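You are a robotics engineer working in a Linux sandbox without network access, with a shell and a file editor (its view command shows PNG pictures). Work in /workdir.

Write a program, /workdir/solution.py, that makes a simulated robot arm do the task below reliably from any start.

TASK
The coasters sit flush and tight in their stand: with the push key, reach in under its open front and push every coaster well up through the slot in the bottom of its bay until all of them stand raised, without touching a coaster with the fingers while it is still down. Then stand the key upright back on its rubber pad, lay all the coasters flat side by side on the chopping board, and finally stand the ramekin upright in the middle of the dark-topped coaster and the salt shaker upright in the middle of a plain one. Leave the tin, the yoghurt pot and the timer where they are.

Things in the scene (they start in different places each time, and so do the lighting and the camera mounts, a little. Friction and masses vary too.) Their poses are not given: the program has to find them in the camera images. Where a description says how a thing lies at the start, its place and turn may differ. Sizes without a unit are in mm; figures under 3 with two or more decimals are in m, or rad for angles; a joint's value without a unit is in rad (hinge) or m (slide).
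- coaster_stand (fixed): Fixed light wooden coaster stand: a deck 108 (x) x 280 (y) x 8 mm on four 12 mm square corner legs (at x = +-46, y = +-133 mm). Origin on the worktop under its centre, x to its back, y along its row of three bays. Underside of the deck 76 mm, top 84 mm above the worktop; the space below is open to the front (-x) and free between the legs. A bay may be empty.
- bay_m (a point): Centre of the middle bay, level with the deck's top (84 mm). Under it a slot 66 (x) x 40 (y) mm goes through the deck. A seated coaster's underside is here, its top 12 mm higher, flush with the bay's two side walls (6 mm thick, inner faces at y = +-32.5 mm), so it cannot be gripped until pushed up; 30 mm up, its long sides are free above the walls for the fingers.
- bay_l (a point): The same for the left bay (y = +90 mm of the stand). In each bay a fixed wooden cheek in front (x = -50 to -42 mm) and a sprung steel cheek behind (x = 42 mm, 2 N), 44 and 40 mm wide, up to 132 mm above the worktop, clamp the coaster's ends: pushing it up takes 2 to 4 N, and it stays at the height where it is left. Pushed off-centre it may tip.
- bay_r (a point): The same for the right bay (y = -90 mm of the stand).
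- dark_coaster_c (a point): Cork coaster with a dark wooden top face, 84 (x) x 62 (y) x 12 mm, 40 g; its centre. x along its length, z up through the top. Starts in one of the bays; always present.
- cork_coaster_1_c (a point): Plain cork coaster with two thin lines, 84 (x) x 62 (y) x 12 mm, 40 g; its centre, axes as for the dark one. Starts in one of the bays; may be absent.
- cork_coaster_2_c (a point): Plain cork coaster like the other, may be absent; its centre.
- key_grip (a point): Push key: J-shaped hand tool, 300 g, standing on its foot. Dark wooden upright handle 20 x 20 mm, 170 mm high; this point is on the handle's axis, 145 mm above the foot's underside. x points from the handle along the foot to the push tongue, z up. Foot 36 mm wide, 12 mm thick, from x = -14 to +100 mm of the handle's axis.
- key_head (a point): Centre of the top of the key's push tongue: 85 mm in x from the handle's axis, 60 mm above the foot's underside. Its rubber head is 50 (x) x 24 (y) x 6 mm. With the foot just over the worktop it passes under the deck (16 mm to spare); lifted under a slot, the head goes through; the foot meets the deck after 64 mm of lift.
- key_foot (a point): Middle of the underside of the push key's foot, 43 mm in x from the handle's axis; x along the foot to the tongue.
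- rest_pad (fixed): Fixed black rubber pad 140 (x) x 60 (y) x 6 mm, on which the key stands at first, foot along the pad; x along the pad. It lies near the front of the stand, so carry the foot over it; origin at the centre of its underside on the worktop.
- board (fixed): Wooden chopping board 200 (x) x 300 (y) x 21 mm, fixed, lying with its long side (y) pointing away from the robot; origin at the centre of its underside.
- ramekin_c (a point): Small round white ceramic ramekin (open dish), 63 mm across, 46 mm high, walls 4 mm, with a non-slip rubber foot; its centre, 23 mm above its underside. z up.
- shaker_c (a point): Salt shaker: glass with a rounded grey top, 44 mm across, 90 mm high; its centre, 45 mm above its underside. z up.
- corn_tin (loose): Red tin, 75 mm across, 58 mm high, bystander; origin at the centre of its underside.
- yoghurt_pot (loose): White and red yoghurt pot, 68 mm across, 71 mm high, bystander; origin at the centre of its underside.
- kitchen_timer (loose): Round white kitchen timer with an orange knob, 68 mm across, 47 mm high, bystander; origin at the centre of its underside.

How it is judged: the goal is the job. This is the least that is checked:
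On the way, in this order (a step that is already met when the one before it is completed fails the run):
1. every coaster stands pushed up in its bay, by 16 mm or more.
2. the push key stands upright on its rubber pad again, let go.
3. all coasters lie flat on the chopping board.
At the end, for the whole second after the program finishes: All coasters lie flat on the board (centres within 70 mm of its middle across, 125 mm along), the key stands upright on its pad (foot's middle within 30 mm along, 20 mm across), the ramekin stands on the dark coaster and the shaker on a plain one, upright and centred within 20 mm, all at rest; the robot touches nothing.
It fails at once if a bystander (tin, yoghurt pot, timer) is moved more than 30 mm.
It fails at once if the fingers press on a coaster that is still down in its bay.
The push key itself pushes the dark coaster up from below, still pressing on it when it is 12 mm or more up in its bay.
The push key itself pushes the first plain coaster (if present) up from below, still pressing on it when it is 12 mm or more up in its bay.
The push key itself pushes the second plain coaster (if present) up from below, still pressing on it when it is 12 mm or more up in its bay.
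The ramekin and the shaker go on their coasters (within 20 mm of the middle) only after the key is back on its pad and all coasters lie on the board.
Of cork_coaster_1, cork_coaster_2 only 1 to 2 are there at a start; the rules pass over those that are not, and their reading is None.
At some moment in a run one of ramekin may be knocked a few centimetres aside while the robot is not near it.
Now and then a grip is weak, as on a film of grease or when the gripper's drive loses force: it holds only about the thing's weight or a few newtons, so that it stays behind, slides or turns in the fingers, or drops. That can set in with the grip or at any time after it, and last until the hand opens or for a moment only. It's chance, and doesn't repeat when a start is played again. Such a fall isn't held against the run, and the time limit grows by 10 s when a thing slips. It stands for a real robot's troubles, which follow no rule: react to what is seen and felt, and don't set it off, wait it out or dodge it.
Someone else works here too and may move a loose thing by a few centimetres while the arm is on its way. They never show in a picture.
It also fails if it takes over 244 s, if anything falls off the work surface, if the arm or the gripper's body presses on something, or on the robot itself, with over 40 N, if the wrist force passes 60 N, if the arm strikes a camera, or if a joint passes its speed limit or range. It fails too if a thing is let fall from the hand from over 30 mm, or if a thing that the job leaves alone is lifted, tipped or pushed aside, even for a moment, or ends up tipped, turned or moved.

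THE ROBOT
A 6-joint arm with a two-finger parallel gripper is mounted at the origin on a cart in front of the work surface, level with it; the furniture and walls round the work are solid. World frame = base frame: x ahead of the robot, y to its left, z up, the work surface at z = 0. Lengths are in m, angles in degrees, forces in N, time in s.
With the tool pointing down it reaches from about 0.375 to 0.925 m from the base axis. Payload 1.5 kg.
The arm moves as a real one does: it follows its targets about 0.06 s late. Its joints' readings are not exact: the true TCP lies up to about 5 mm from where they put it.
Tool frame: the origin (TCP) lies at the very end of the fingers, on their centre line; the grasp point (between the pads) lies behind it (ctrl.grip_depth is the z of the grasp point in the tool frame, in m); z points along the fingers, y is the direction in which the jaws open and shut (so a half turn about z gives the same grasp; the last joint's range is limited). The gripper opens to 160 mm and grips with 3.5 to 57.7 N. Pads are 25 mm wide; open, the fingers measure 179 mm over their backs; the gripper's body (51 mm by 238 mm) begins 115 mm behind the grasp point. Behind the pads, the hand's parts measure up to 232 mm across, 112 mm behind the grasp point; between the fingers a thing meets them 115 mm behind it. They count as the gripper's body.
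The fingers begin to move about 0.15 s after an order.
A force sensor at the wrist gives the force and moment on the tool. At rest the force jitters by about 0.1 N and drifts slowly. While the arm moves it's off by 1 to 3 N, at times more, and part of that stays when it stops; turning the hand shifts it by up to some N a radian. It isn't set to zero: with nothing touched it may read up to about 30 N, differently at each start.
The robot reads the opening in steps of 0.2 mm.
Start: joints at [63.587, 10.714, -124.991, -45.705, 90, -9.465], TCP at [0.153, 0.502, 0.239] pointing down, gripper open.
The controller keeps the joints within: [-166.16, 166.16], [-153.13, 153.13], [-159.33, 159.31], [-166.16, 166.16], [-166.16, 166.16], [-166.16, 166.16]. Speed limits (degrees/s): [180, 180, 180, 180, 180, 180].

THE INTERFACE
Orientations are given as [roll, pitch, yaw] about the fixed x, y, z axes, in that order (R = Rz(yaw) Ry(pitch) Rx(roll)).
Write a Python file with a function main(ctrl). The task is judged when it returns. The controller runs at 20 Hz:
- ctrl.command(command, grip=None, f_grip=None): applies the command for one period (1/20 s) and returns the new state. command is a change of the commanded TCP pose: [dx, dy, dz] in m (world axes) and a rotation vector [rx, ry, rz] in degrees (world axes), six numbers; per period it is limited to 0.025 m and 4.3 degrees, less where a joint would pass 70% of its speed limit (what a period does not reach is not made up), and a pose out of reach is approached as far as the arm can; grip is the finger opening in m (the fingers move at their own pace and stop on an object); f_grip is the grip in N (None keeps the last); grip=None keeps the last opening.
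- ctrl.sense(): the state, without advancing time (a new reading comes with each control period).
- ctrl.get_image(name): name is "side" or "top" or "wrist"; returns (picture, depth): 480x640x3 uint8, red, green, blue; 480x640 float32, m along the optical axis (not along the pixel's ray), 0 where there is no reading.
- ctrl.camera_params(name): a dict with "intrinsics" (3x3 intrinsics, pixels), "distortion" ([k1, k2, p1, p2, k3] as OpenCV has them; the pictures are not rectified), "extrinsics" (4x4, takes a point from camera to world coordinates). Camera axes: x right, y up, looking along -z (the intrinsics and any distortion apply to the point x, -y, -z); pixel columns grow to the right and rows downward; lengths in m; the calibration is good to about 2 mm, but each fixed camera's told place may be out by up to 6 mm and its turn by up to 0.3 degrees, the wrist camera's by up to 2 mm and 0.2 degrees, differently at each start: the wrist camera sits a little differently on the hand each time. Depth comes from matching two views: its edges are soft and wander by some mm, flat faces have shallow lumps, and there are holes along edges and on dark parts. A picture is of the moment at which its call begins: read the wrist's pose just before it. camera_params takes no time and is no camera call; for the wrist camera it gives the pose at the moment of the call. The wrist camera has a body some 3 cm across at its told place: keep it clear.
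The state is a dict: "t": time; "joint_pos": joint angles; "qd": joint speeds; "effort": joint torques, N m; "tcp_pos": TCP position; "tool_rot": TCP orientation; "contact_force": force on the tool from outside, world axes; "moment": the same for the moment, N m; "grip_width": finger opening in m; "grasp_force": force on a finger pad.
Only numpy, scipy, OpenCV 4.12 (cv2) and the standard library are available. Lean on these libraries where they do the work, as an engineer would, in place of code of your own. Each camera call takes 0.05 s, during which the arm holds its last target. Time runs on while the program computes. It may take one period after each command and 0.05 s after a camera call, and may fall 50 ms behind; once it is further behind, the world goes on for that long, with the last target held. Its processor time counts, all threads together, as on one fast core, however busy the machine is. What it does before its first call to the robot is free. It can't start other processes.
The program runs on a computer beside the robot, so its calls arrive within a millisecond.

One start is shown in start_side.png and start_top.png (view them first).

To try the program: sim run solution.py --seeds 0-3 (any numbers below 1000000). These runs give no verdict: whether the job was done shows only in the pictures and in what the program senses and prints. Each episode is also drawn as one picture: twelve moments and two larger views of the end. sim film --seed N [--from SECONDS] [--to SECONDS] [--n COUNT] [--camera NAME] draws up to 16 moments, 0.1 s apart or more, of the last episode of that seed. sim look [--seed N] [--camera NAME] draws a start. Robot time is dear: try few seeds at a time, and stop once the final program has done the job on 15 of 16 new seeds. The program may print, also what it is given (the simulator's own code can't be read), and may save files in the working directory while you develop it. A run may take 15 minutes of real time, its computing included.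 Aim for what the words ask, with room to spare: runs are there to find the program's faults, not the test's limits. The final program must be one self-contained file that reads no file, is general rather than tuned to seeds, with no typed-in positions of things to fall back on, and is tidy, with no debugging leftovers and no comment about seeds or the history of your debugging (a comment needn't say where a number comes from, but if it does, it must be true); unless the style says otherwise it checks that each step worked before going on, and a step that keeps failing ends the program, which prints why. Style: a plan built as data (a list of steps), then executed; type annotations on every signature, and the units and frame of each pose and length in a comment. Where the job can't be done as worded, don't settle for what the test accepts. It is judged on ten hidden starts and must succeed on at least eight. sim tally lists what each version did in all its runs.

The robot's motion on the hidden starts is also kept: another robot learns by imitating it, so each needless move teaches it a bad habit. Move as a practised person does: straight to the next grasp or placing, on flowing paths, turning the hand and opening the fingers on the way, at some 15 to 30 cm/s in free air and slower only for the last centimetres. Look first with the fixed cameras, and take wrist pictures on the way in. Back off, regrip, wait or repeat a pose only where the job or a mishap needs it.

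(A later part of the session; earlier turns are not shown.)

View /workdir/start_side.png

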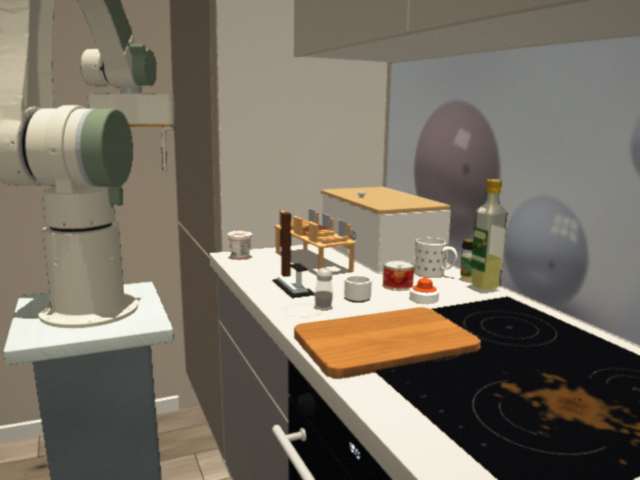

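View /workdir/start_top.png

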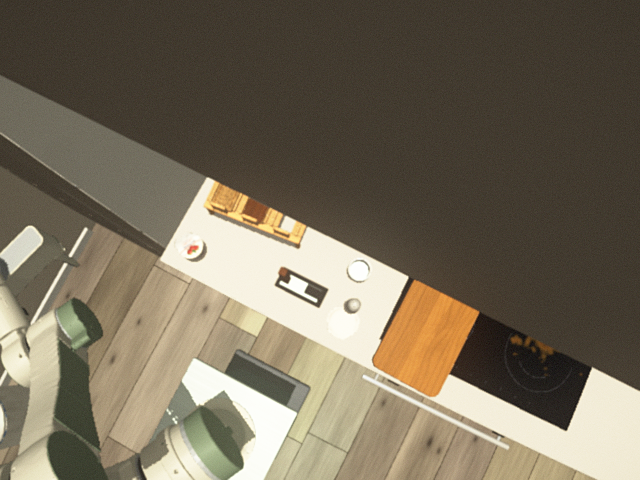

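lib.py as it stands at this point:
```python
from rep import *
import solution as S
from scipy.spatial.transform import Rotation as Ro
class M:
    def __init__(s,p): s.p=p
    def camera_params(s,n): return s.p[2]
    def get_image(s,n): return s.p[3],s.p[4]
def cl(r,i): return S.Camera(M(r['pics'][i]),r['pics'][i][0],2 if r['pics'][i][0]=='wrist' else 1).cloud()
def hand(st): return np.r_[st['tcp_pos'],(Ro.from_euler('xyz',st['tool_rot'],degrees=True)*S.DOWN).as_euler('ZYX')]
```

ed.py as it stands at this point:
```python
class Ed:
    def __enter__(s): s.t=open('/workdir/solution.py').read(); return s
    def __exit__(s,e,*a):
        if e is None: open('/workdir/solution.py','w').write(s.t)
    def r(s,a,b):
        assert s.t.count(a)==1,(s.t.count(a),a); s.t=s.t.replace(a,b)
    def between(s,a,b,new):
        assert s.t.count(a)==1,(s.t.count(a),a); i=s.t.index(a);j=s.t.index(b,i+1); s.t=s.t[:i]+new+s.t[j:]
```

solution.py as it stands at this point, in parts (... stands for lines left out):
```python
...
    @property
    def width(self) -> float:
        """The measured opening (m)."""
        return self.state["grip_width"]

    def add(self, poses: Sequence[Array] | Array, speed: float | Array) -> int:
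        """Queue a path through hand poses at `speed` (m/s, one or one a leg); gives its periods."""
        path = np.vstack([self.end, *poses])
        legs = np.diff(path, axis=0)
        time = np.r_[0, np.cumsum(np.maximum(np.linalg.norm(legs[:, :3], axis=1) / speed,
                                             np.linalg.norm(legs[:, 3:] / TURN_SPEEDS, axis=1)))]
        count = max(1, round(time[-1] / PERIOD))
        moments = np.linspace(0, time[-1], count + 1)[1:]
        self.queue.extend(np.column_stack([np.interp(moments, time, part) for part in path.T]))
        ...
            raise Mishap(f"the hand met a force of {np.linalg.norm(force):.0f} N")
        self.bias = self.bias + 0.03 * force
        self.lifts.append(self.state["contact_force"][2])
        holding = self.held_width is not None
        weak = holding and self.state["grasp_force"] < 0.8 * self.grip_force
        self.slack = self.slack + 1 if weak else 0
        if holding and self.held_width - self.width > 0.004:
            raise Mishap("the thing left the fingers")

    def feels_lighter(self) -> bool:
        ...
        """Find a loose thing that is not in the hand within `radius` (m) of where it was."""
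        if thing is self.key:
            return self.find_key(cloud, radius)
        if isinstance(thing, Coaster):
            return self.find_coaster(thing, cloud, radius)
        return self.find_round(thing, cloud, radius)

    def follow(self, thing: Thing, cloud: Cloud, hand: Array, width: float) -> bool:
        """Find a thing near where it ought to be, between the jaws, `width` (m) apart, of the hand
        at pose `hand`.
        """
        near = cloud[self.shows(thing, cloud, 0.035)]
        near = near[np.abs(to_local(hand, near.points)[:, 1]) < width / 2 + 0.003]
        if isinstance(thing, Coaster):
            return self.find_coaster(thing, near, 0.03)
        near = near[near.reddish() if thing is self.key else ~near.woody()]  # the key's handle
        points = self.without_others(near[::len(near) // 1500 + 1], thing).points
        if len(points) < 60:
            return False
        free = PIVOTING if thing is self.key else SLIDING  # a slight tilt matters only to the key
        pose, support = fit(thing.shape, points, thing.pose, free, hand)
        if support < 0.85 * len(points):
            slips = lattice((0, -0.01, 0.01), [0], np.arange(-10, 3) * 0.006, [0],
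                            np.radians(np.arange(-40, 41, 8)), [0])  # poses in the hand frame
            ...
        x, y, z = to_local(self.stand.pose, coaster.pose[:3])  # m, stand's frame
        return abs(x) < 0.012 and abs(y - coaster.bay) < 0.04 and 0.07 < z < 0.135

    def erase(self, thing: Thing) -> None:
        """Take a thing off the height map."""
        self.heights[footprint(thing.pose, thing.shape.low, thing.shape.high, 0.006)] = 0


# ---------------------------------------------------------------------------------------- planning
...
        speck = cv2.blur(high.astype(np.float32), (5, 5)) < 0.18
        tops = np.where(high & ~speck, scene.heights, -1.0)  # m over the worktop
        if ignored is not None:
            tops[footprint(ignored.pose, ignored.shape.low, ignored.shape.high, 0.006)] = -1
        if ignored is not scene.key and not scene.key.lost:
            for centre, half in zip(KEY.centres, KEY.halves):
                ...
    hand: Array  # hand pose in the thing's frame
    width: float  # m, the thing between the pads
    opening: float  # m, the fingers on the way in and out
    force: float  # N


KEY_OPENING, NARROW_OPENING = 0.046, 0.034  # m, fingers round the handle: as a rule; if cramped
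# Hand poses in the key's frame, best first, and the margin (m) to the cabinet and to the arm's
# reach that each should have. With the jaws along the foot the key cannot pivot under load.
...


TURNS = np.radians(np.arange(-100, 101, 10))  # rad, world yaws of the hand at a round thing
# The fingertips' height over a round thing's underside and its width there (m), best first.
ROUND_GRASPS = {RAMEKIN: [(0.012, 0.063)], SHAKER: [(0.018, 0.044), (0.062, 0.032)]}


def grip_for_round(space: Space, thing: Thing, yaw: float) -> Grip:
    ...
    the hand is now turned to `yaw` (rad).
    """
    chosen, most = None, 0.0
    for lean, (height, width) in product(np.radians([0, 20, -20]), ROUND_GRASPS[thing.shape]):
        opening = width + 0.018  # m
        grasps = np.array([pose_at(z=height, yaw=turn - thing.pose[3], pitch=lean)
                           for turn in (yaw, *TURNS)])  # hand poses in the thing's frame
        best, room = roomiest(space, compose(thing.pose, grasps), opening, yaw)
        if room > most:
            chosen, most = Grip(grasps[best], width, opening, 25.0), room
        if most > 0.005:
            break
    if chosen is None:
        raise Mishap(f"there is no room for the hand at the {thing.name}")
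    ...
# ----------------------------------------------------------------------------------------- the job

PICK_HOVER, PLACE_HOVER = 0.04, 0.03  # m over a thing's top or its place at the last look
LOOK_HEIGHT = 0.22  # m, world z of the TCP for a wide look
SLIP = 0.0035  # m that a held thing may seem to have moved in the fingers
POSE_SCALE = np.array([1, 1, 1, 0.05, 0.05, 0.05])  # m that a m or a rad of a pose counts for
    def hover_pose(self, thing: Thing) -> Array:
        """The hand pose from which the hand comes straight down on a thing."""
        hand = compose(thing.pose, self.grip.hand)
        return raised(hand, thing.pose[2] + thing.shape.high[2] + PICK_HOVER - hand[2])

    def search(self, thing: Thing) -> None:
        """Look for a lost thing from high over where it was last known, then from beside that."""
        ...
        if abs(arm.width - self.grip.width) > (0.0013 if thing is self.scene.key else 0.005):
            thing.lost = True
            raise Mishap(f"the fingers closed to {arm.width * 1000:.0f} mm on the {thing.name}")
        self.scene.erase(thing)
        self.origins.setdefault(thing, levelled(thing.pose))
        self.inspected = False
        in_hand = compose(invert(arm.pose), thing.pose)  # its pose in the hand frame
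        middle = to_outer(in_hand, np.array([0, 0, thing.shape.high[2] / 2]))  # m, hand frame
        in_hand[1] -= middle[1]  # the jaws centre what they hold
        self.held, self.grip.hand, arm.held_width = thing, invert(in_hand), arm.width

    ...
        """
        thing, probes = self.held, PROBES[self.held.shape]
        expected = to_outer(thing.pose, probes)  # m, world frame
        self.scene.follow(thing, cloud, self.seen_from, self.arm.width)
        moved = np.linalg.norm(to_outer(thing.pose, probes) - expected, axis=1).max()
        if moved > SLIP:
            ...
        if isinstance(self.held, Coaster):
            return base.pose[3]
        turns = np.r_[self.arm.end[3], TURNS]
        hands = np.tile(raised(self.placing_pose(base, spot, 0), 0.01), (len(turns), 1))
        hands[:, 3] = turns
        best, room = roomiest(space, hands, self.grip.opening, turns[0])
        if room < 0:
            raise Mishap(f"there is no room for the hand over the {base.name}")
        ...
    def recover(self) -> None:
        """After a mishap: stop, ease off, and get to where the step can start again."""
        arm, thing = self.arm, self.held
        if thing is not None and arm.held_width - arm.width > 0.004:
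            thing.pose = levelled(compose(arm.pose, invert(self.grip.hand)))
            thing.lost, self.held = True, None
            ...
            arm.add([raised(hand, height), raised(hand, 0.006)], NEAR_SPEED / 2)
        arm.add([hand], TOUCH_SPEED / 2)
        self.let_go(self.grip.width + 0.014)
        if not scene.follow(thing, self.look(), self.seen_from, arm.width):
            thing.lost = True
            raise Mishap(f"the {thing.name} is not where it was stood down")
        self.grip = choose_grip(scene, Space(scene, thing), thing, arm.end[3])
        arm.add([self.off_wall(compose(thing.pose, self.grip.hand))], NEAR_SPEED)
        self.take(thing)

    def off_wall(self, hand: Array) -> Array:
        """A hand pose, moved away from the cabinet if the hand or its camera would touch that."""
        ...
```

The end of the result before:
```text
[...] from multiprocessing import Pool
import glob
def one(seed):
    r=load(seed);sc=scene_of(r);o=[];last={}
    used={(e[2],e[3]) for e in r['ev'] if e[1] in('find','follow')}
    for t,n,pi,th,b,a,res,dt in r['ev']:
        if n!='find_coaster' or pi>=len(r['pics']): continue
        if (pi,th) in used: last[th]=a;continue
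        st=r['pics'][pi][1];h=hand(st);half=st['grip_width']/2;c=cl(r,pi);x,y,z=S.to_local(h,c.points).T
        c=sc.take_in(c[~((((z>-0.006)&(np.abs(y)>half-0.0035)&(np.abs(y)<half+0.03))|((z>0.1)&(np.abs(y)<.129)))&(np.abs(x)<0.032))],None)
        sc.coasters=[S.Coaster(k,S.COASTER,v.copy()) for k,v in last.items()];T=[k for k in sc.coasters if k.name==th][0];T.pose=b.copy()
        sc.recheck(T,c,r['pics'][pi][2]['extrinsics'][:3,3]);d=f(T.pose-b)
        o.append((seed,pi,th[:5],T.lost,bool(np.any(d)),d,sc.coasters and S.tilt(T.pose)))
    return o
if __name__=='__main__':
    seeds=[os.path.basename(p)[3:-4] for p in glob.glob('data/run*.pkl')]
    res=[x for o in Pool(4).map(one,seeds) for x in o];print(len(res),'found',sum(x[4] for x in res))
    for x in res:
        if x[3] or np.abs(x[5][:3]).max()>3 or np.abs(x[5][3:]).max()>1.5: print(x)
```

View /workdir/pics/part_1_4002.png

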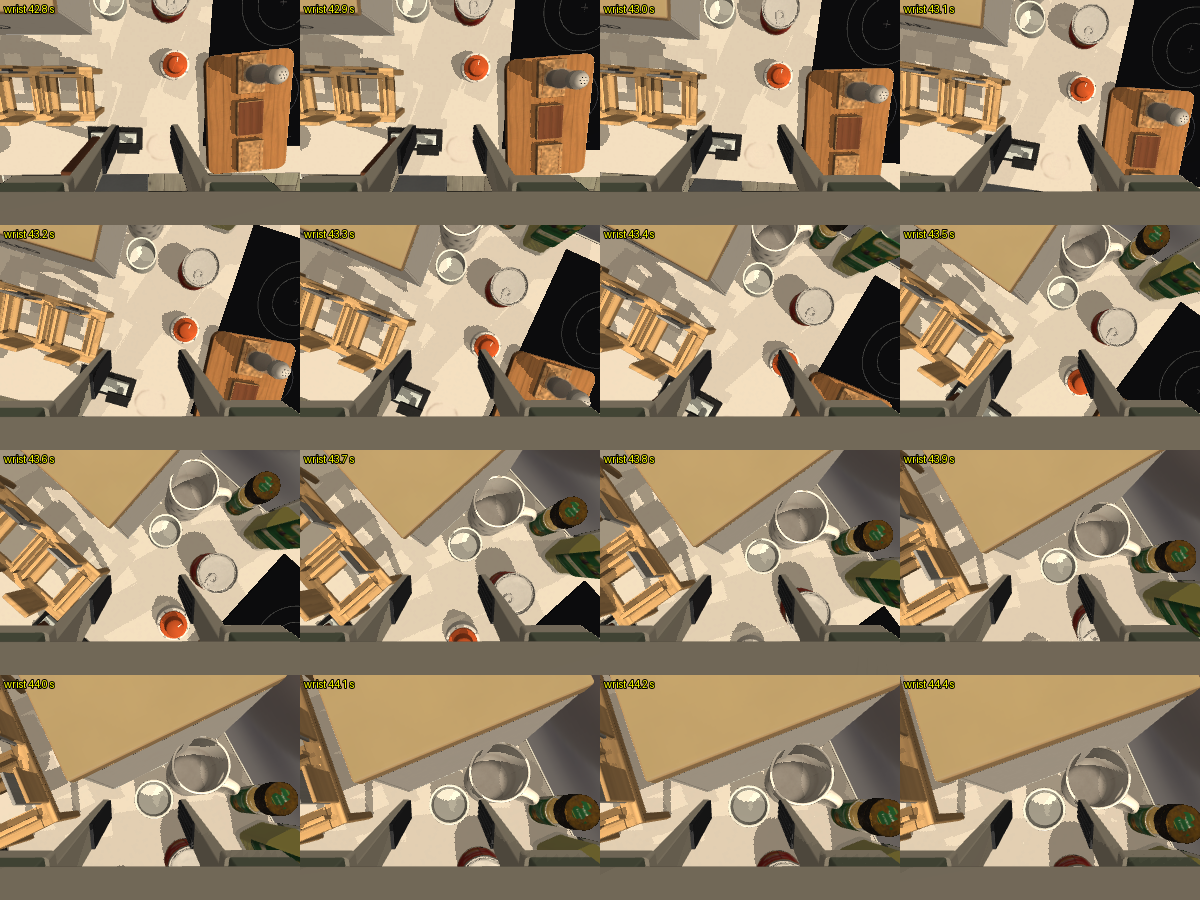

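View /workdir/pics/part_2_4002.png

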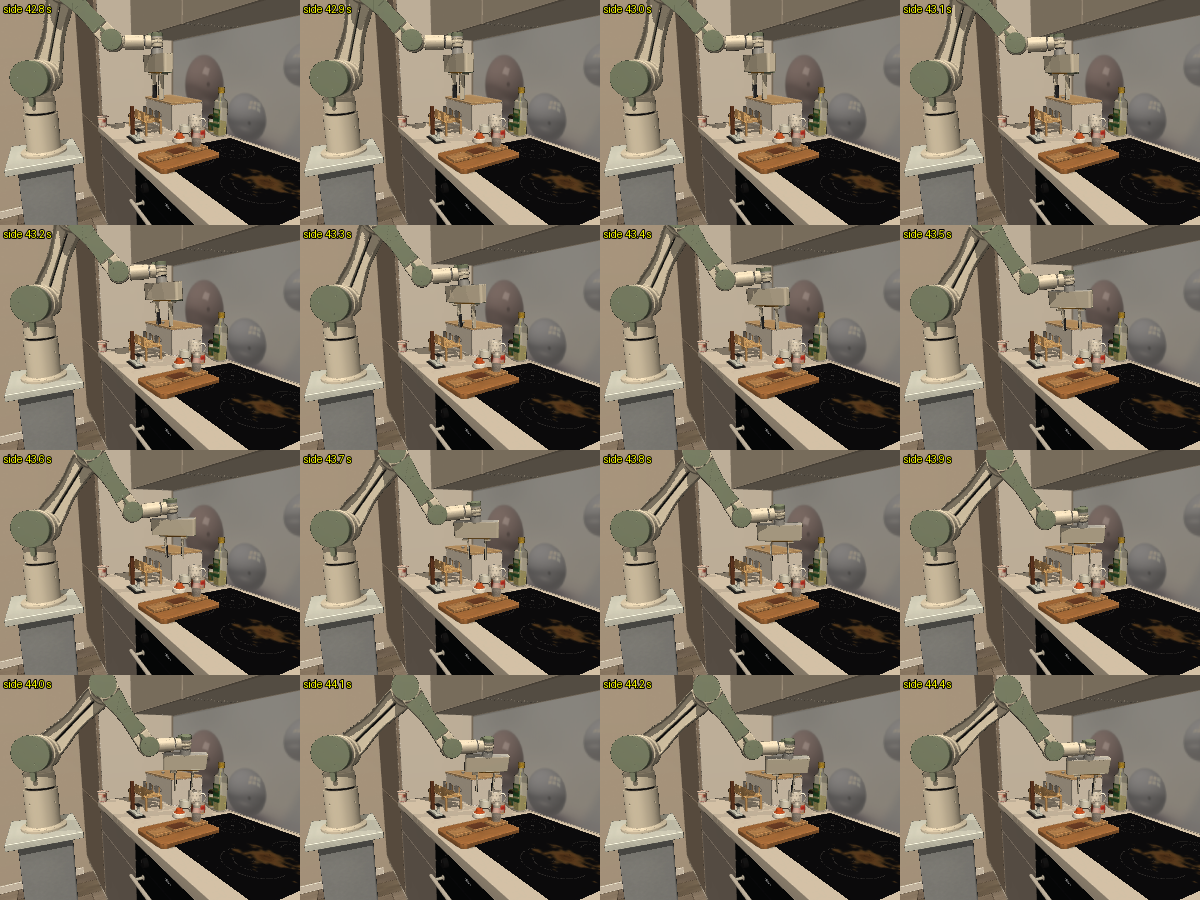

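```bash
cd /workdir && cat replay.py; cat rep.py | head -40; cat plan_all.py; cat > t30.py <<'E'
from lib import *
from replay import scene_of
r=load(4002)
for i,p in enumerate(r['pics']): print(i,p[0],'%.2f'%p[1]['t'],f(hand(p[1])))
for t,n,pi,th,b,a,res,dt in r['ev']:
    if th and 'ramekin' in th: print('%.2f'%t,n,pi,th,None if b is None else f(b),None if a is None else f(a),res)
E
python3 t30.py
```

```text
"""Re-run in-hand key checks on recorded pictures."""
from lib import *
def scene_of(r):
    sc=S.Scene([cl(r,0),cl(r,1)])
    for t in (sc.stand,sc.board,sc.pad): t.pose=r['final'][t.name]
    return sc
def look(r,i,sc,held=None):
    st=r['pics'][i][1];h=hand(st);half=st['grip_width']/2;c=cl(r,i)
    x,y,z=S.to_local(h,c.points).T
    fingers=(z>-0.005)&(np.abs(y)>half-0.001)&(np.abs(y)<half+0.03);body=(z>0.1)&(np.abs(y)<.129)
    return sc.take_in(c[~((fingers|body)&(np.abs(x)<0.032))],held),h
if __name__=='__main__':
  for seed in sys.argv[1:]:
    r=load(seed);sc=scene_of(r)
    for t,n,pi,th,b,a,res,dt in r['ev']:
        if n=='follow' and th in('key','shaker','ramekin'):
            T=getattr(sc,th);T.pose=b.copy();c,h=look(r,pi,sc,T);ok=sc.follow(T,c,h);print(seed,pi,th,ok,f(T.pose-b),'was',f(a-b))
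        if n=='find' and th=='key':
            sc.key.pose=b.copy();c,h=look(r,pi,sc);print(seed,pi,'find',sc.find(sc.key,c),f(sc.key.pose-b),'was',f(a-b))
import sys,pickle,numpy as np,cv2
np.set_printoptions(linewidth=200,precision=1,suppress=True)
def load(seed):
    r=pickle.load(open(f'data/run{seed}.pkl','rb'))
    r['pics']=[p if p[3].ndim==3 else (*p[:3],cv2.imdecode(p[3],-1),cv2.imdecode(p[4],-1).astype(np.float32)/1e4) for p in r['pics']]
    return r
def f(p): return None if p is None else np.r_[p[:3]*1000,np.degrees(p[3:])]
def events(r,t0=0,t1=999,names=('find','follow','slip','find_coaster')):
    for t,n,pi,th,b,a,res,dt in r['ev']:
        if t0<=t<=t1 and n in names: print('%6.2f %-7s pic%-3d %-24s'%(t,n,pi,th),f(a),'d',None if a is None or b is None else f(a-b),res if not isinstance(res,float) else round(res*1000,1),'%.0fms'%(dt*1000))
def plot(r,t0=0,t1=999,fn='m.png'):
    st=[c[3] for c in r['cmd'] if t0<=c[3]['t']<=t1];T=np.array([s['t'] for s in st]);P=np.array([s['tcp_pos'] for s in st])
    V=np.r_[0,np.linalg.norm(np.diff(P,axis=0),axis=1)/np.diff(T)];F=np.array([s['contact_force'] for s in st]);M=np.array([s['moment'] for s in st])
    rows=[('pos',P,-0.45,0.7),('speed',V[:,None],0,0.4),('force',F-np.median(F[:10],0),-12,12),('moment',M-np.median(M[:10],0),-1.5,1.5),('width mm, grasp N',np.array([[s['grip_width']*1000,s['grasp_force']] for s in st]),0,110)]
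    W,H=1900,200;img=np.full((H*len(rows),W,3),255,np.uint8);X=lambda t:((t-T[0])/(T[-1]-T[0])*(W-1))
    for i,(n,Y,lo,hi) in enumerate(rows):
        for t in np.arange(np.ceil(T[0]),T[-1],1 if T[-1]-T[0]<40 else 2): cv2.line(img,(int(X(t)),i*H),(int(X(t)),i*H+H),(230,230,230));cv2.putText(img,'%d'%t,(int(X(t)),i*H+H-4),0,.35,(0,0,0))
        for p in r['pics']: cv2.line(img,(int(X(p[1]['t'])),i*H),(int(X(p[1]['t'])),i*H+15),(200,0,200),2)
        y0=int(i*H+H-(0-lo)/(hi-lo)*H);cv2.line(img,(0,y0),(W,y0),(180,180,180));cv2.line(img,(0,i*H),(W,i*H),(0,0,0))
        for y,c in zip(Y.T,[(0,0,255),(0,160,0),(255,0,0)]): cv2.polylines(img,[np.c_[X(T),i*H+H-np.clip((y-lo)/(hi-lo),0,1)*H].astype(np.int32)],False,c)
        cv2.putText(img,f'{n} {lo}..{hi}',(5,i*H+28),0,.5,(0,0,0))
    cv2.imwrite(fn,img)
def pics(r,idx,fn='m2.png',sc=0.75):
    ims=[]
    for i in idx:
        im=cv2.resize(r['pics'][i][3][...,::-1],None,fx=sc,fy=sc,interpolation=cv2.INTER_AREA);cv2.putText(im,'%d t=%.1f'%(i,r['pics'][i][1]['t']),(5,int(470*sc)),0,.6,(0,255,255),2);ims.append(im)
    n=int(3/sc)
    while len(ims)%n: ims.append(ims[0]*0)
    cv2.imwrite(fn,np.vstack([np.hstack(ims[i:i+n]) for i in range(0,len(ims),n)]))
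if __name__=='__main__':
    r=load(sys.argv[1]);a=[float(x) for x in sys.argv[2:4]] or [0,999]
    events(r,*a);plot(r,*a);idx=[i for i,p in enumerate(r['pics']) if a[0]<=p[1]['t']<=a[1] and p[0]=='wrist'];pics(r,idx,sc=0.5 if len(idx)>16 else 0.75)
import os;os.environ['OMP_NUM_THREADS']='1';os.environ['OPENBLAS_NUM_THREADS']='1'
import sys,numpy as np,cv2,traceback
import solution as S
from off import scene,draw,crop
from multiprocessing import Pool
def one(seed):
    o=[str(seed)];im=np.zeros((250,460,3),np.uint8)
    try:
        sc=scene(seed)
        for th in (sc.ramekin,sc.shaker): th.pose=(sc.spots(th,sc.heights,1)+[None])[0]
        sc.pad.pose=S.raised(S.compose(sc.key.pose,S.KEY_FOOT),-.006)
        im=crop(draw(sc));cv2.putText(im,str(seed),(5,20),0,.7,(255,255,255),2)
        st=sc.stand.pose;k=S.compose(S.invert(st),sc.key.pose)
        o.append('stand %3.0f %3.0f key(rel) %4.0f %4.0f %4.0f'%(*st[:2]*1e3,*k[:2]*1e3,np.degrees(k[3])))
        sc.coasters=[S.Coaster('c',S.COASTER,None,bay=b) for b in S.BAYS];bl=sc.blocker();o.append('BLOCK '+bl.name if bl else '');sc.coasters=[]
        if sc.ramekin.pose is not None:
            ps=S.parking_spot(sc,sc.ramekin);o.append('park %3.0f %4.0f'%tuple(ps[:2]*1e3))
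        sp=S.Space(sc,sc.key);g=S.grip_for_key(sc,sp)
        o.append('grasp%d'%[i for i,(a,_) in enumerate(S.KEY_GRASPS) if a is g.hand][0])
        o.append('room %3.0f'%(1e3*sp.room(S.compose(sc.key.pose,g.hand)[None],np.r_[S.BODY_PROBES,S.finger_probes(g.opening)])[0]))
        h0=sc.heights.copy();sc.erase(sc.key);R=S.KeyRouter(S.Space(sc,sc.key),g.hand)
        p=R.place(sc.key.pose);p[2]=S.CARRY_HEIGHT;rs=[];L=0
        chain=[p,R.under(.09),R.under(0),R.under(-.09),p]
        for a,b in zip(chain,chain[1:]):
            poses,v=R.route(a,b,lambda:None);rs.append(R.space.room(poses,R.probes).min()*1e3);L+=np.linalg.norm(np.diff(poses[:,:3],axis=0),axis=1).sum()
        o.append('route %s L%.2f'%(np.round(rs).astype(int),L));sc.heights=h0
        for th in (sc.shaker,sc.ramekin):
            if th.pose is None: o.append(th.name+' UNSEEN');continue
            sp=S.Space(sc,th);g=S.choose_grip(sc,sp,th,0.);h=S.compose(th.pose,g.hand)
            o.append('%s yaw %4.0f/%3.0f z%2.0f room %3.0f'%(th.name[:3],np.degrees(h[3]),np.degrees(h[4]),g.hand[2]*1e3,1e3*sp.room(h[None],np.r_[S.BODY_PROBES,S.finger_probes(g.opening)])[0]))
        rs=[]
        for b in S.BAYS:
            c=S.Coaster('c',S.COASTER,S.compose(st,S.pose_at(0,b,.119)),bay=b);sp=S.Space(sc,c);g=S.choose_grip(sc,sp,c,0)
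            h=S.compose(c.pose,g.hand);rs.append((sp.room(h[None],S.BODY_PROBES)[0]*1e3,np.degrees(h[5])))
        o.append('co '+' '.join('%3.0f/%2.0f'%x for x in rs))
        bs=[]
        for a in (-.1,0,.1): bs.append(1e3*S.Space(sc).room(S.compose(sc.board.pose,S.pose_at(a,0,.024))[None],np.r_[S.BODY_PROBES,S.finger_probes(.077)+[0,0,.012]])[0])
        o.append('board %3.0f %4.0f %3.0f'%(*sc.board.pose[:2]*1e3,np.degrees(sc.board.pose[3])))
    except S.Mishap as e: o.append('MISHAP '+str(e))
    except Exception: o.append(traceback.format_exc())
    return ' | '.join(o),im
if __name__=='__main__':
    seeds=[int(a) for a in sys.argv[1:]] or [1003,*range(99)]
    res=Pool(4).map(one,seeds)
    for t,_ in res: print(t)
    ims=[i for _,i in res]
    while len(ims)%20: ims.append(ims[0]*0)
    for k in range(len(ims)//20): cv2.imwrite(f'm{k}.png',np.vstack([np.hstack(ims[i:i+4]) for i in range(20*k,20*k+20,4)]))
0 side 0.00 [152.1 500.3 234.5  73.1   0.6   0.1]
1 top 0.05 [152.1 500.2 234.4  73.1   0.6   0.1]
2 wrist 2.49 [410.1  85.7 229.7   2.8   0.1   0. ]
3 wrist 3.09 [445.    9.1 221.   -0.2  -0.1  -0. ]
4 wrist 6.64 [478.7 217.9 109.2  86.8  -0.    0.1]
5 wrist 7.49 [484.  219.  156.7  90.2  -0.1  -0. ]
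6 wrist 8.89 [484.5 134.  109.9  90.    0.    0. ]
7 wrist 9.74 [484.  129.  156.7  90.2  -0.1  -0. ]
8 wrist 11.14 [484.7  43.8 109.9  90.    0.1   0. ]
9 wrist 11.99 [483.8  38.9 156.6  90.2  -0.   -0. ]
10 wrist 14.39 [445.6   9.1 110.6   3.1  -0.2   0. ]
11 wrist 15.29 [447.    7.7 105.7  -0.3  -0.2  -0. ]
12 wrist 16.64 [554.2  34.2 183.2  -0.6   0.3  -0.3]
13 wrist 17.84 [568.9  37.5 131.7  -0.4   0.2   0.1]
14 wrist 19.69 [ 507.8 -351.6   64.7    5.5   -0.    -0.1]
15 wrist 20.59 [ 507.9 -363.8   24.5    5.8   -0.2   -0.2]
16 wrist 22.94 [566.4 112.8 178.9  -0.3  -0.2  -0.1]
17 wrist 24.14 [569.7 127.6 131.8  -0.2   0.2   0.1]
18 wrist 26.34 [ 605.6 -345.3   68.7    5.6    0.     0. ]
19 wrist 27.29 [ 607.6 -353.2   22.8    5.8   -0.    -0.1]
20 wrist 29.99 [569.6 206.3 185.8  -0.6  -0.2  -0.1]
21 wrist 31.19 [570.4 215.3 131.7  -0.1   0.1  -0. ]
22 wrist 33.84 [ 410.3 -371.8   73.1    5.5   -0.1   -0.2]
23 wrist 34.84 [ 409.  -373.5   24.     5.8   -0.1   -0.1]
24 wrist 36.39 [ 519.9 -140.4  138.4    5.8   -0.2   -0.1]
25 wrist 36.99 [ 526.1 -128.4  120.2   17.6    0.1    0.1]
26 wrist 38.54 [ 528.7 -129.4   29.6   30.2    0.1    0.2]
27 wrist 39.64 [ 602.8 -339.    88.9   30.    -0.    -0. ]
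28 wrist 40.64 [ 608.4 -352.8   49.9   30.    -0.    -0. ]
29 wrist 42.84 [ 536.9 -119.4  226.3    0.3   -0.3   -0.1]
30 wrist 44.30 [744.  -47.2  98.7  47.7 -19.   -0. ]
42.89 find 29 ramekin [ 538.3 -117.4   -0.8    3.     0.     0. ] [753.1 -42.9  -0.4   0.    0.    0. ] True
```

```bash
cd /workdir && cat off.py | head -50; cat > t30.py <<'E'
from lib import *
from replay import scene_of
from off import draw
r=load(4002)
sc=S.Scene([cl(r,0),cl(r,1)])
def show(sc,extra=None):
    h=np.clip(sc.heights/0.2,0,1);im=cv2.applyColorMap((h*255).astype(np.uint8),cv2.COLORMAP_TURBO)
    im=im[80:240,60:260][::-1,::-1];return cv2.resize(im,None,fx=3,fy=3,interpolation=cv2.INTER_NEAREST)
ims=[show(sc)]
for t in (sc.stand,sc.board,sc.pad): t.pose=r['final'][t.name]
for i in range(2,31):
    st=r['pics'][i][1];h=hand(st);half=st['grip_width']/2;c=cl(r,i);x,y,z=S.to_local(h,c.points).T
    sc.take_in(c[~((((z>-0.006)&(np.abs(y)>half-0.0035)&(np.abs(y)<half+0.03))|((z>0.1)&(np.abs(y)<.129)))&(np.abs(x)<0.032))],None)
    if i in(29,30): ims.append(show(sc))
pp=[cv2.resize(r['pics'][i][3][...,::-1],(600,480)) for i in (0,1,29)]
cv2.imwrite('m.png',np.vstack([np.hstack(ims),np.hstack(pp)]))
E
python3 t30.py
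```

View /workdir/m.png

```text
import sys,pickle,time,numpy as np,cv2
import solution as S
class Mock:
    def __init__(s,d): s.d=d
    def camera_params(s,n): return s.d[n][2]
    def get_image(s,n): return s.d[n][:2]
def scene(seed):
    m=Mock(pickle.load(open(f'data/s{seed}.pkl','rb')))
    return S.Scene([S.Camera(m,n,1).cloud() for n in('side','top')])
def draw(sc):
    h=cv2.applyColorMap(np.clip(sc.heights/0.2*255,0,255).astype(np.uint8),cv2.COLORMAP_TURBO)
    h=cv2.resize(h,None,fx=2,fy=2,interpolation=cv2.INTER_NEAREST)
    for t in [sc.stand,sc.board,sc.key,sc.pad,sc.ramekin,sc.shaker,*sc.coasters]:
        if t.pose is None: continue
        lo,hi=t.shape.low,t.shape.high
        c=S.to_outer(t.pose,np.array([[lo[0],lo[1],0],[hi[0],lo[1],0],[hi[0],hi[1],0],[lo[0],hi[1],0]]))
        cv2.polylines(h,[np.round((c[:,:2]-S.MAP_ORIGIN)[:,::-1]/S.CELL*2).astype(np.int32)],True,(255,255,255) if t is not sc.shaker else (255,0,255))
    return h
def crop(h): return np.ascontiguousarray(h[150:400,80:540][::-1,::-1])
if __name__=='__main__':
    ims=[]
    for seed in range(40):
        t=time.process_time()
        try: sc=scene(seed)
        except S.Mishap as e: print(seed,e);ims.append(np.zeros((250,460,3),np.uint8));continue
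        t=time.process_time()-t
        for th in (sc.ramekin,sc.shaker): th.pose=(sc.spots(th,sc.heights,1)+[None])[0]
        f=lambda p:None if p is None else np.r_[p[:3].round(3),np.degrees(p[3]).round(1)].tolist()
        print(seed,round(t,2),'edge %.3f wall %.3f'%(sc.edge,sc.wall),sc.cupboard.round(3),f(sc.stand.pose),f(sc.key.pose),f(sc.board.pose))
        im=crop(draw(sc));cv2.putText(im,str(seed),(5,20),0,.7,(255,255,255),2);ims.append(im)
    for k in (0,1): cv2.imwrite(f'm{k}.png',np.vstack([np.hstack(ims[i:i+4]) for i in range(20*k,20*k+20,4)]))
```

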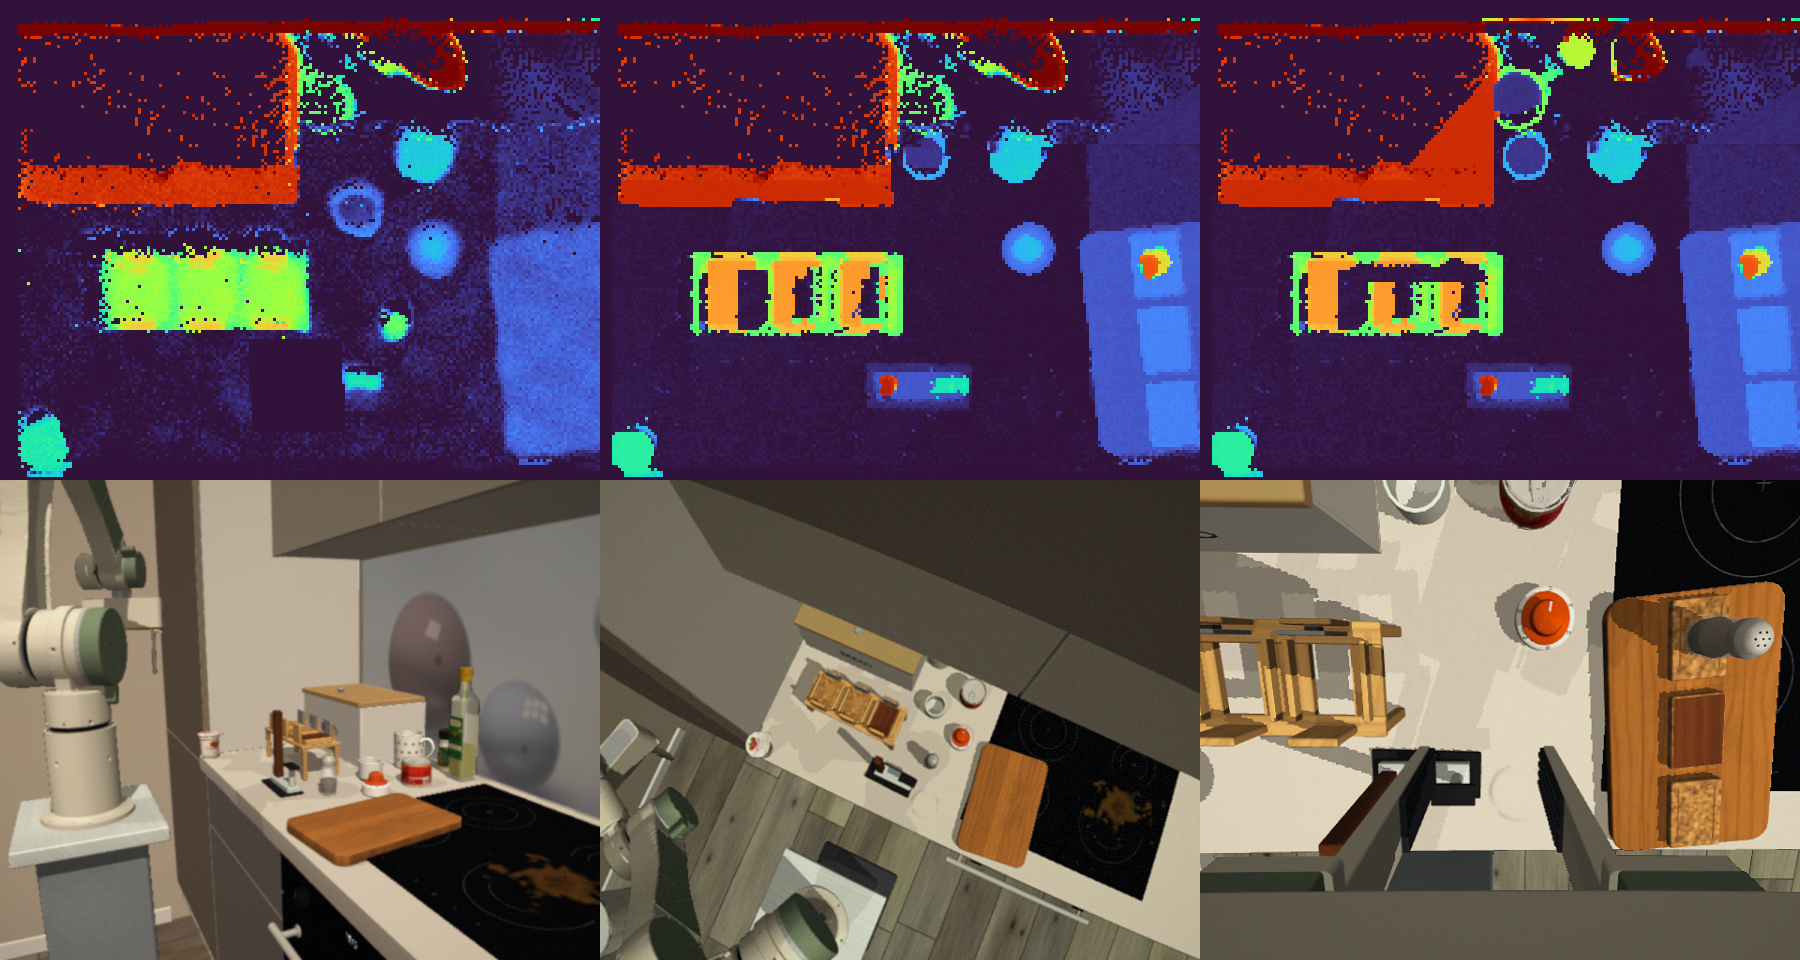

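```bash
cd /workdir && cat > t31.py <<'E'
import os;os.environ['OMP_NUM_THREADS']='1';os.environ['OPENBLAS_NUM_THREADS']='1'
import numpy as np,solution as S,collections
from off import scene
from multiprocessing import Pool
def one(seed):
    sc=scene(seed);r=sc.ramekin;p=sc.spots(r,sc.heights,1)
    if not p: return []
    r.pose=p[0].copy();sc.erase(r)
    q=sc.spots(sc.shaker,sc.heights,1)
    if q: sc.shaker.pose=q[0];sc.erase(sc.shaker)
    sp=S.Space(sc);out=[]
    for a in np.arange(12)*np.pi/6:
        pose=p[0].copy()
        for d in np.arange(1,13)*0.005:
            n=p[0]+S.pose_at(d*np.cos(a),d*np.sin(a))
            if sp.room(n[None],np.array([[0,0,0.02]]))[0]<0.0315 and sp.room(n[None],np.array([[0,0,0.02]]))[0]<sp.room(pose[None],np.array([[0,0,0.02]]))[0]: break
            pose=n
        r.pose=pose
        try:
            g=S.grip_for_round(sp,r,0.5);h=S.compose(pose,g.hand);room=sp.room(h[None],np.r_[S.BODY_PROBES,S.finger_probes(g.opening)])[0]
            k=('lean' if g.hand[4] else 'straight')+(' tight' if room<0.005 else '')
        except S.Mishap: k='none'
        out.append((k,seed,pose[:2],p[0][:2]))
    return out
if __name__=='__main__':
    res=[x for o in Pool(4).map(one,range(99)) for x in o]
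    print(collections.Counter(x[0] for x in res),len(res))
    P=np.array([x[3] for x in res]);print(np.percentile(P,[0,10,50,90,100],axis=0))
    for x in res:
        if x[0]!='straight': print(x[0],x[1],(x[2]*1000).round())
E
python3 t31.py | head -90
```

```text
Counter({'straight': 970, 'lean': 74, 'straight tight': 17, 'lean tight': 16, 'none': 15}) 1092
[[ 0.442 -0.2  ]
 [ 0.51  -0.192]
 [ 0.59  -0.156]
 [ 0.67  -0.064]
 [ 0.754 -0.012]]
lean 1 [668. -93.]
lean 3 [760. -72.]
lean tight 3 [756. -57.]
none 3 [745. -46.]
none 3 [730. -57.]
none 3 [722. -59.]
straight tight 3 [726. -70.]
straight tight 3 [725. -72.]
straight tight 3 [726. -75.]
straight tight 3 [728. -76.]
straight tight 3 [730. -77.]
straight tight 3 [735. -81.]
lean 9 [ 571. -117.]
lean tight 15 [454. -68.]
lean 16 [ 689. -112.]
lean 17 [ 535. -109.]
lean 17 [ 510. -107.]
lean 18 [ 668. -104.]
straight tight 19 [ 706. -184.]
lean 21 [ 554. -166.]
lean 22 [ 640. -150.]
lean 22 [ 622. -145.]
none 22 [ 592. -128.]
lean 22 [ 570. -150.]
lean 22 [ 622. -225.]
none 23 [737. -67.]
lean tight 23 [722. -44.]
lean 23 [694. -47.]
lean tight 23 [642. -62.]
straight tight 24 [670. -40.]
lean 24 [652. -53.]
lean 27 [670. -44.]
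lean 27 [662. -14.]
lean 27 [640.   8.]
lean 27 [610.  16.]
lean 31 [683. -29.]
lean 31 [658. -12.]
lean 31 [628. -20.]
lean 31 [606. -42.]
lean 32 [685. -76.]
lean 33 [672. -80.]
lean 33 [672. -28.]
straight tight 35 [ 642. -215.]
none 37 [759. -72.]
none 37 [758. -70.]
none 37 [759. -63.]
none 37 [754. -47.]
none 37 [744. -55.]
straight tight 37 [741. -65.]
lean tight 37 [744. -72.]
lean tight 37 [745. -77.]
none 37 [752. -76.]
straight tight 37 [754. -77.]
lean tight 37 [759. -81.]
none 37 [758. -75.]
lean 38 [ 673. -149.]
lean 43 [ 559. -138.]
lean 46 [693. -39.]
lean 46 [670. -29.]
lean tight 46 [650.  -4.]
lean 46 [620. -12.]
lean tight 47 [ 674. -150.]
lean 49 [746. -86.]
lean 49 [694. -56.]
lean tight 51 [ 664. -136.]
lean 56 [612.  12.]
lean 56 [582.  10.]
lean 56 [552.  12.]
lean 61 [684. -84.]
lean 61 [706. -54.]
lean 61 [682. -36.]
lean 64 [513. -12.]
none 64 [550.  18.]
lean 64 [528.  40.]
lean 64 [468.   5.]
lean 64 [505. -25.]
lean 64 [507. -17.]
lean 66 [540. -84.]
lean 66 [510. -86.]
lean 66 [485. -93.]
straight tight 67 [ 666. -180.]
lean 70 [570. -54.]
lean 70 [540. -52.]
lean 71 [608. -60.]
```

```bash
cd /workdir && mv final.txt final_v14.txt && python3 - <<'E'
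from ed import Ed
with Ed() as e:
    # map: a thing accounts only for cells no higher than itself
    e.r('''    def erase(self, thing: Thing) -> None:
        """Take a thing off the height map."""
        self.heights[footprint(thing.pose, thing.shape.low, thing.shape.high, 0.006)] = 0
''','''    def cells_of(self, thing: Thing) -> Array:
        """The cells of the height map that show a thing, and not a taller neighbour."""
        low, high = thing.shape.low, thing.shape.high
        top = to_outer(thing.pose, lattice(*zip(low, high)))[:, 2].max() - self.floor  # m
        return footprint(thing.pose, low, high, 0.006) & (self.heights < top + 0.02)
''')
    e.r("tops[footprint(ignored.pose, ignored.shape.low, ignored.shape.high, 0.006)] = -1","tops[scene.cells_of(ignored)] = -1")
    e.r("        self.scene.erase(thing)\n","        self.scene.heights[self.scene.cells_of(thing)] = 0\n")
    # drop test
    e.r('''        return self.state["grip_width"]

''','''        return self.state["grip_width"]

    @property
    def emptied(self) -> bool:
        """Whether the fingers have closed on the place of the thing that they held."""
        held = self.held_width
        return held is not None and held - self.width > min(0.004, held / 2)

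''')
    e.r('''        holding = self.held_width is not None
        weak = holding and self.state["grasp_force"] < 0.8 * self.grip_force
        self.slack = self.slack + 1 if weak else 0
        if holding and self.held_width - self.width > 0.004:
''','''        weak = self.held_width is not None and self.state["grasp_force"] < 0.8 * self.grip_force
        self.slack = self.slack + 1 if weak else 0
        if self.emptied:
''')
    e.r("if thing is not None and arm.held_width - arm.width > 0.004:","if arm.emptied:")
    # wall pinch
    e.r('''    force: float  # N

''','''    force: float  # N
    aside: float = 0.0  # m, y of the held thing's middle in the hand frame

''')
    e.r('''# The fingertips' height over a round thing's underside and its width there (m), best first.
ROUND_GRASPS = {RAMEKIN: [(0.012, 0.063)], SHAKER: [(0.018, 0.044), (0.062, 0.032)]}
''','''LEANS = np.radians([0, 20, -20])  # rad, pitches of the hand at a round thing
# Ways to take a round thing, best first: a lean, then the fingertips' height over its underside,
# the width between the pads and Grip.aside (m). A ramekin that is hemmed in is taken by its wall.
ROUND_GRASPS = {
    RAMEKIN: [*product(LEANS, [(0.012, 0.063, 0.0)]),
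              *product(LEANS, [(0.026, 0.006, 0.0285), (0.026, 0.006, -0.0285)])],
    SHAKER: [*product(LEANS, [(0.018, 0.044, 0.0), (0.062, 0.032, 0.0)])],
}
ROUND_ROOM = 0.005  # m that the hand should have at a round thing
''')
    e.r('''    for lean, (height, width) in product(np.radians([0, 20, -20]), ROUND_GRASPS[thing.shape]):
        opening = width + 0.018  # m
        grasps = np.array([pose_at(z=height, yaw=turn - thing.pose[3], pitch=lean)
                           for turn in (yaw, *TURNS)])  # hand poses in the thing's frame
        best, room = roomiest(space, compose(thing.pose, grasps), opening, yaw)
        if room > most:
            chosen, most = Grip(grasps[best], width, opening, 25.0), room
        if most > 0.005:
''','''    for lean, (height, width, aside) in ROUND_GRASPS[thing.shape]:
        opening = width + 0.018  # m
        centred = lattice([0], [0], [height], np.r_[yaw, TURNS] - thing.pose[3], [lean], [0])
        grasps = compose(centred, pose_at(y=-aside))  # hand poses in the thing's frame
        best, room = roomiest(space, compose(thing.pose, grasps), opening, yaw)
        if room > most:
            chosen, most = Grip(grasps[best], width, opening, 25.0, aside), room
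        if most > ROUND_ROOM:
''')
    e.r("        in_hand[1] -= middle[1]  # the jaws centre what they hold","        in_hand[1] += self.grip.aside - middle[1]  # the jaws centre what they hold")
    e.r('''    def follow(self, thing: Thing, cloud: Cloud, hand: Array, width: float) -> bool:
        """Find a thing near where it ought to be, between the jaws, `width` (m) apart, of the hand
        at pose `hand`.
        """
        near = cloud[self.shows(thing, cloud, 0.035)]
        near = near[np.abs(to_local(hand, near.points)[:, 1]) < width / 2 + 0.003]
''','''    def follow(self, thing: Thing, cloud: Cloud, hand: Array, width: float, aside: float) -> bool:
        """Find a thing near where it ought to be, in the jaws, `width` (m) apart, of the hand at
        pose `hand`; for `aside` see Grip.
        """
        near = cloud[self.shows(thing, cloud, 0.035)]
        across = to_local(hand, near.points)[:, 1] - aside  # m from the thing's middle
        near = near[np.abs(across) < width / 2 + abs(aside) + 0.003]
''')
    e.r("self.scene.follow(thing, cloud, self.seen_from, self.arm.width)","self.scene.follow(thing, cloud, self.seen_from, self.arm.width, self.grip.aside)")
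    e.r('''        if not scene.follow(thing, self.look(), self.seen_from, arm.width):
            thing.lost = True
            raise Mishap(f"the {thing.name} is not where it was stood down")
        self.grip = choose_grip(scene, Space(scene, thing), thing, arm.end[3])
        arm.add([self.off_wall(compose(thing.pose, self.grip.hand))], NEAR_SPEED)
        self.take(thing)
''','''        aside = self.grip.aside
        if not scene.follow(thing, self.look(), self.seen_from, arm.width, aside):
            thing.lost = True
            raise Mishap(f"the {thing.name} is not where it was stood down")
        self.grip = choose_grip(scene, Space(scene, thing), thing, arm.end[3])
        if aside or self.grip.aside:  # a finger gets into or out of the ramekin only from above
            arm.add([raised(arm.end, thing.shape.high[2] + 0.01)], KEY_SPEED)
        else:
            arm.add([self.off_wall(compose(thing.pose, self.grip.hand))], NEAR_SPEED)
            self.take(thing)
''')
    e.r('''        hands = np.tile(raised(self.placing_pose(base, spot, 0), 0.01), (len(turns), 1))
        hands[:, 3] = turns
''','''        goal = pose_at(*compose(base.pose, spot)[:3])
        hands = compose(goal + np.outer(turns, pose_at(yaw=1)),
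                        raised(self.placing_pose(base, spot, 0) - goal, 0.01))
''')
    # look from above the clutter, and choose again if it shows little room
    e.r('''LOOK_HEIGHT = 0.22''','''CLUTTER_TOP = 0.09  # m, world z: on the way in, things up to here may not have been mapped yet
LOOK_HEIGHT = 0.22''')
    e.r('''        return raised(hand, thing.pose[2] + thing.shape.high[2] + PICK_HOVER - hand[2])
''','''        top = max(thing.pose[2] + thing.shape.high[2], CLUTTER_TOP)  # m, world z
        return raised(hand, top + PICK_HOVER - hand[2])
''')
    e.r('''            if isinstance(thing, Coaster):
                self.grip = choose_grip(scene, space, thing, aim[3])
                arm.opening = self.grip.opening
            hand = compose(thing.pose, self.grip.hand)
            blocked = (thing.shape in ROUND_GRASPS
                       and Space(scene, thing).room(hand[None], self.probes())[0] < 0)
            if np.linalg.norm((hand - aim) * POSE_SCALE) < 0.014 and not blocked:
                arm.steer(hand, 3)
                break
''','''            if thing.shape in ROUND_GRASPS:
                space = Space(scene, thing)
                hand = compose(thing.pose, self.grip.hand)
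                if space.room(hand[None], self.probes())[0] < ROUND_ROOM - CELL / 2:
                    self.grip = choose_grip(scene, space, thing, aim[3])
            elif isinstance(thing, Coaster):
                self.grip = choose_grip(scene, space, thing, aim[3])
            arm.opening = self.grip.opening
            hand = compose(thing.pose, self.grip.hand)
            if np.linalg.norm((hand - aim) * POSE_SCALE) < 0.014:
                arm.steer(hand, 3)
                break
''')
E
sed -i 's/sc.erase(sc.key)/sc.heights[sc.cells_of(sc.key)]=0/' plan_all.py; sed -i 's/sc.erase(r)/sc.heights[sc.cells_of(r)]=0/; s/sc.erase(sc.shaker)/sc.heights[sc.cells_of(sc.shaker)]=0/; s/k=(.lean. if g.hand\[4\] else .straight.)/k=("wall " if g.aside else "")+("lean" if g.hand[4] else "straight")/' t31.py
grep -n "follow\|erase" mkdev.py; python3 t31.py | head -1
cat > t32.py <<'E'
from lib import *
r=load(4002);sc=S.Scene([cl(r,0),cl(r,1)]);print(sc.cupboard)
for t in (sc.stand,sc.board,sc.pad,sc.key): t.pose=r['final'][t.name]
sc.ramekin.pose=S.pose_at(.7531,-.0429,0)
for i in range(2,31):
    st=r['pics'][i][1];h=hand(st);half=st['grip_width']/2;c=cl(r,i);x,y,z=S.to_local(h,c.points).T
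    c=sc.take_in(c[~((((z>-0.006)&(np.abs(y)>half-0.0035)&(np.abs(y)<half+0.03))|((z>0.1)&(np.abs(y)<.129)))&(np.abs(x)<0.032))],None)
    if i>28:
        print(sc.find(sc.ramekin,c),f(sc.ramekin.pose))
        sp=S.Space(sc,sc.ramekin);g=S.choose_grip(sc,sp,sc.ramekin,0);h=S.compose(sc.ramekin.pose,g.hand);print(f(h),g.aside,1e3*sp.room(h[None],np.r_[S.BODY_PROBES,S.finger_probes(g.opening)]))
E
python3 t32.py
```

```text
51:    for n in ('find','follow','find_coaster','take_in'): trace(Scene,n)
Counter({'straight': 970, 'lean': 74, 'wall straight': 47, 'wall lean tight': 1}) 1092
[0.6 0.6]
True [753.1 -42.9  -0.4   0.    0.    0. ]
[724.6 -42.9  25.6 -90.    0.    0. ] 0.0285 [6.8]
True [752.3 -44.4  -0.4   0.    0.    0. ]
[723.8 -44.4  25.6 -90.    0.    0. ] 0.0285 [12.4]
```

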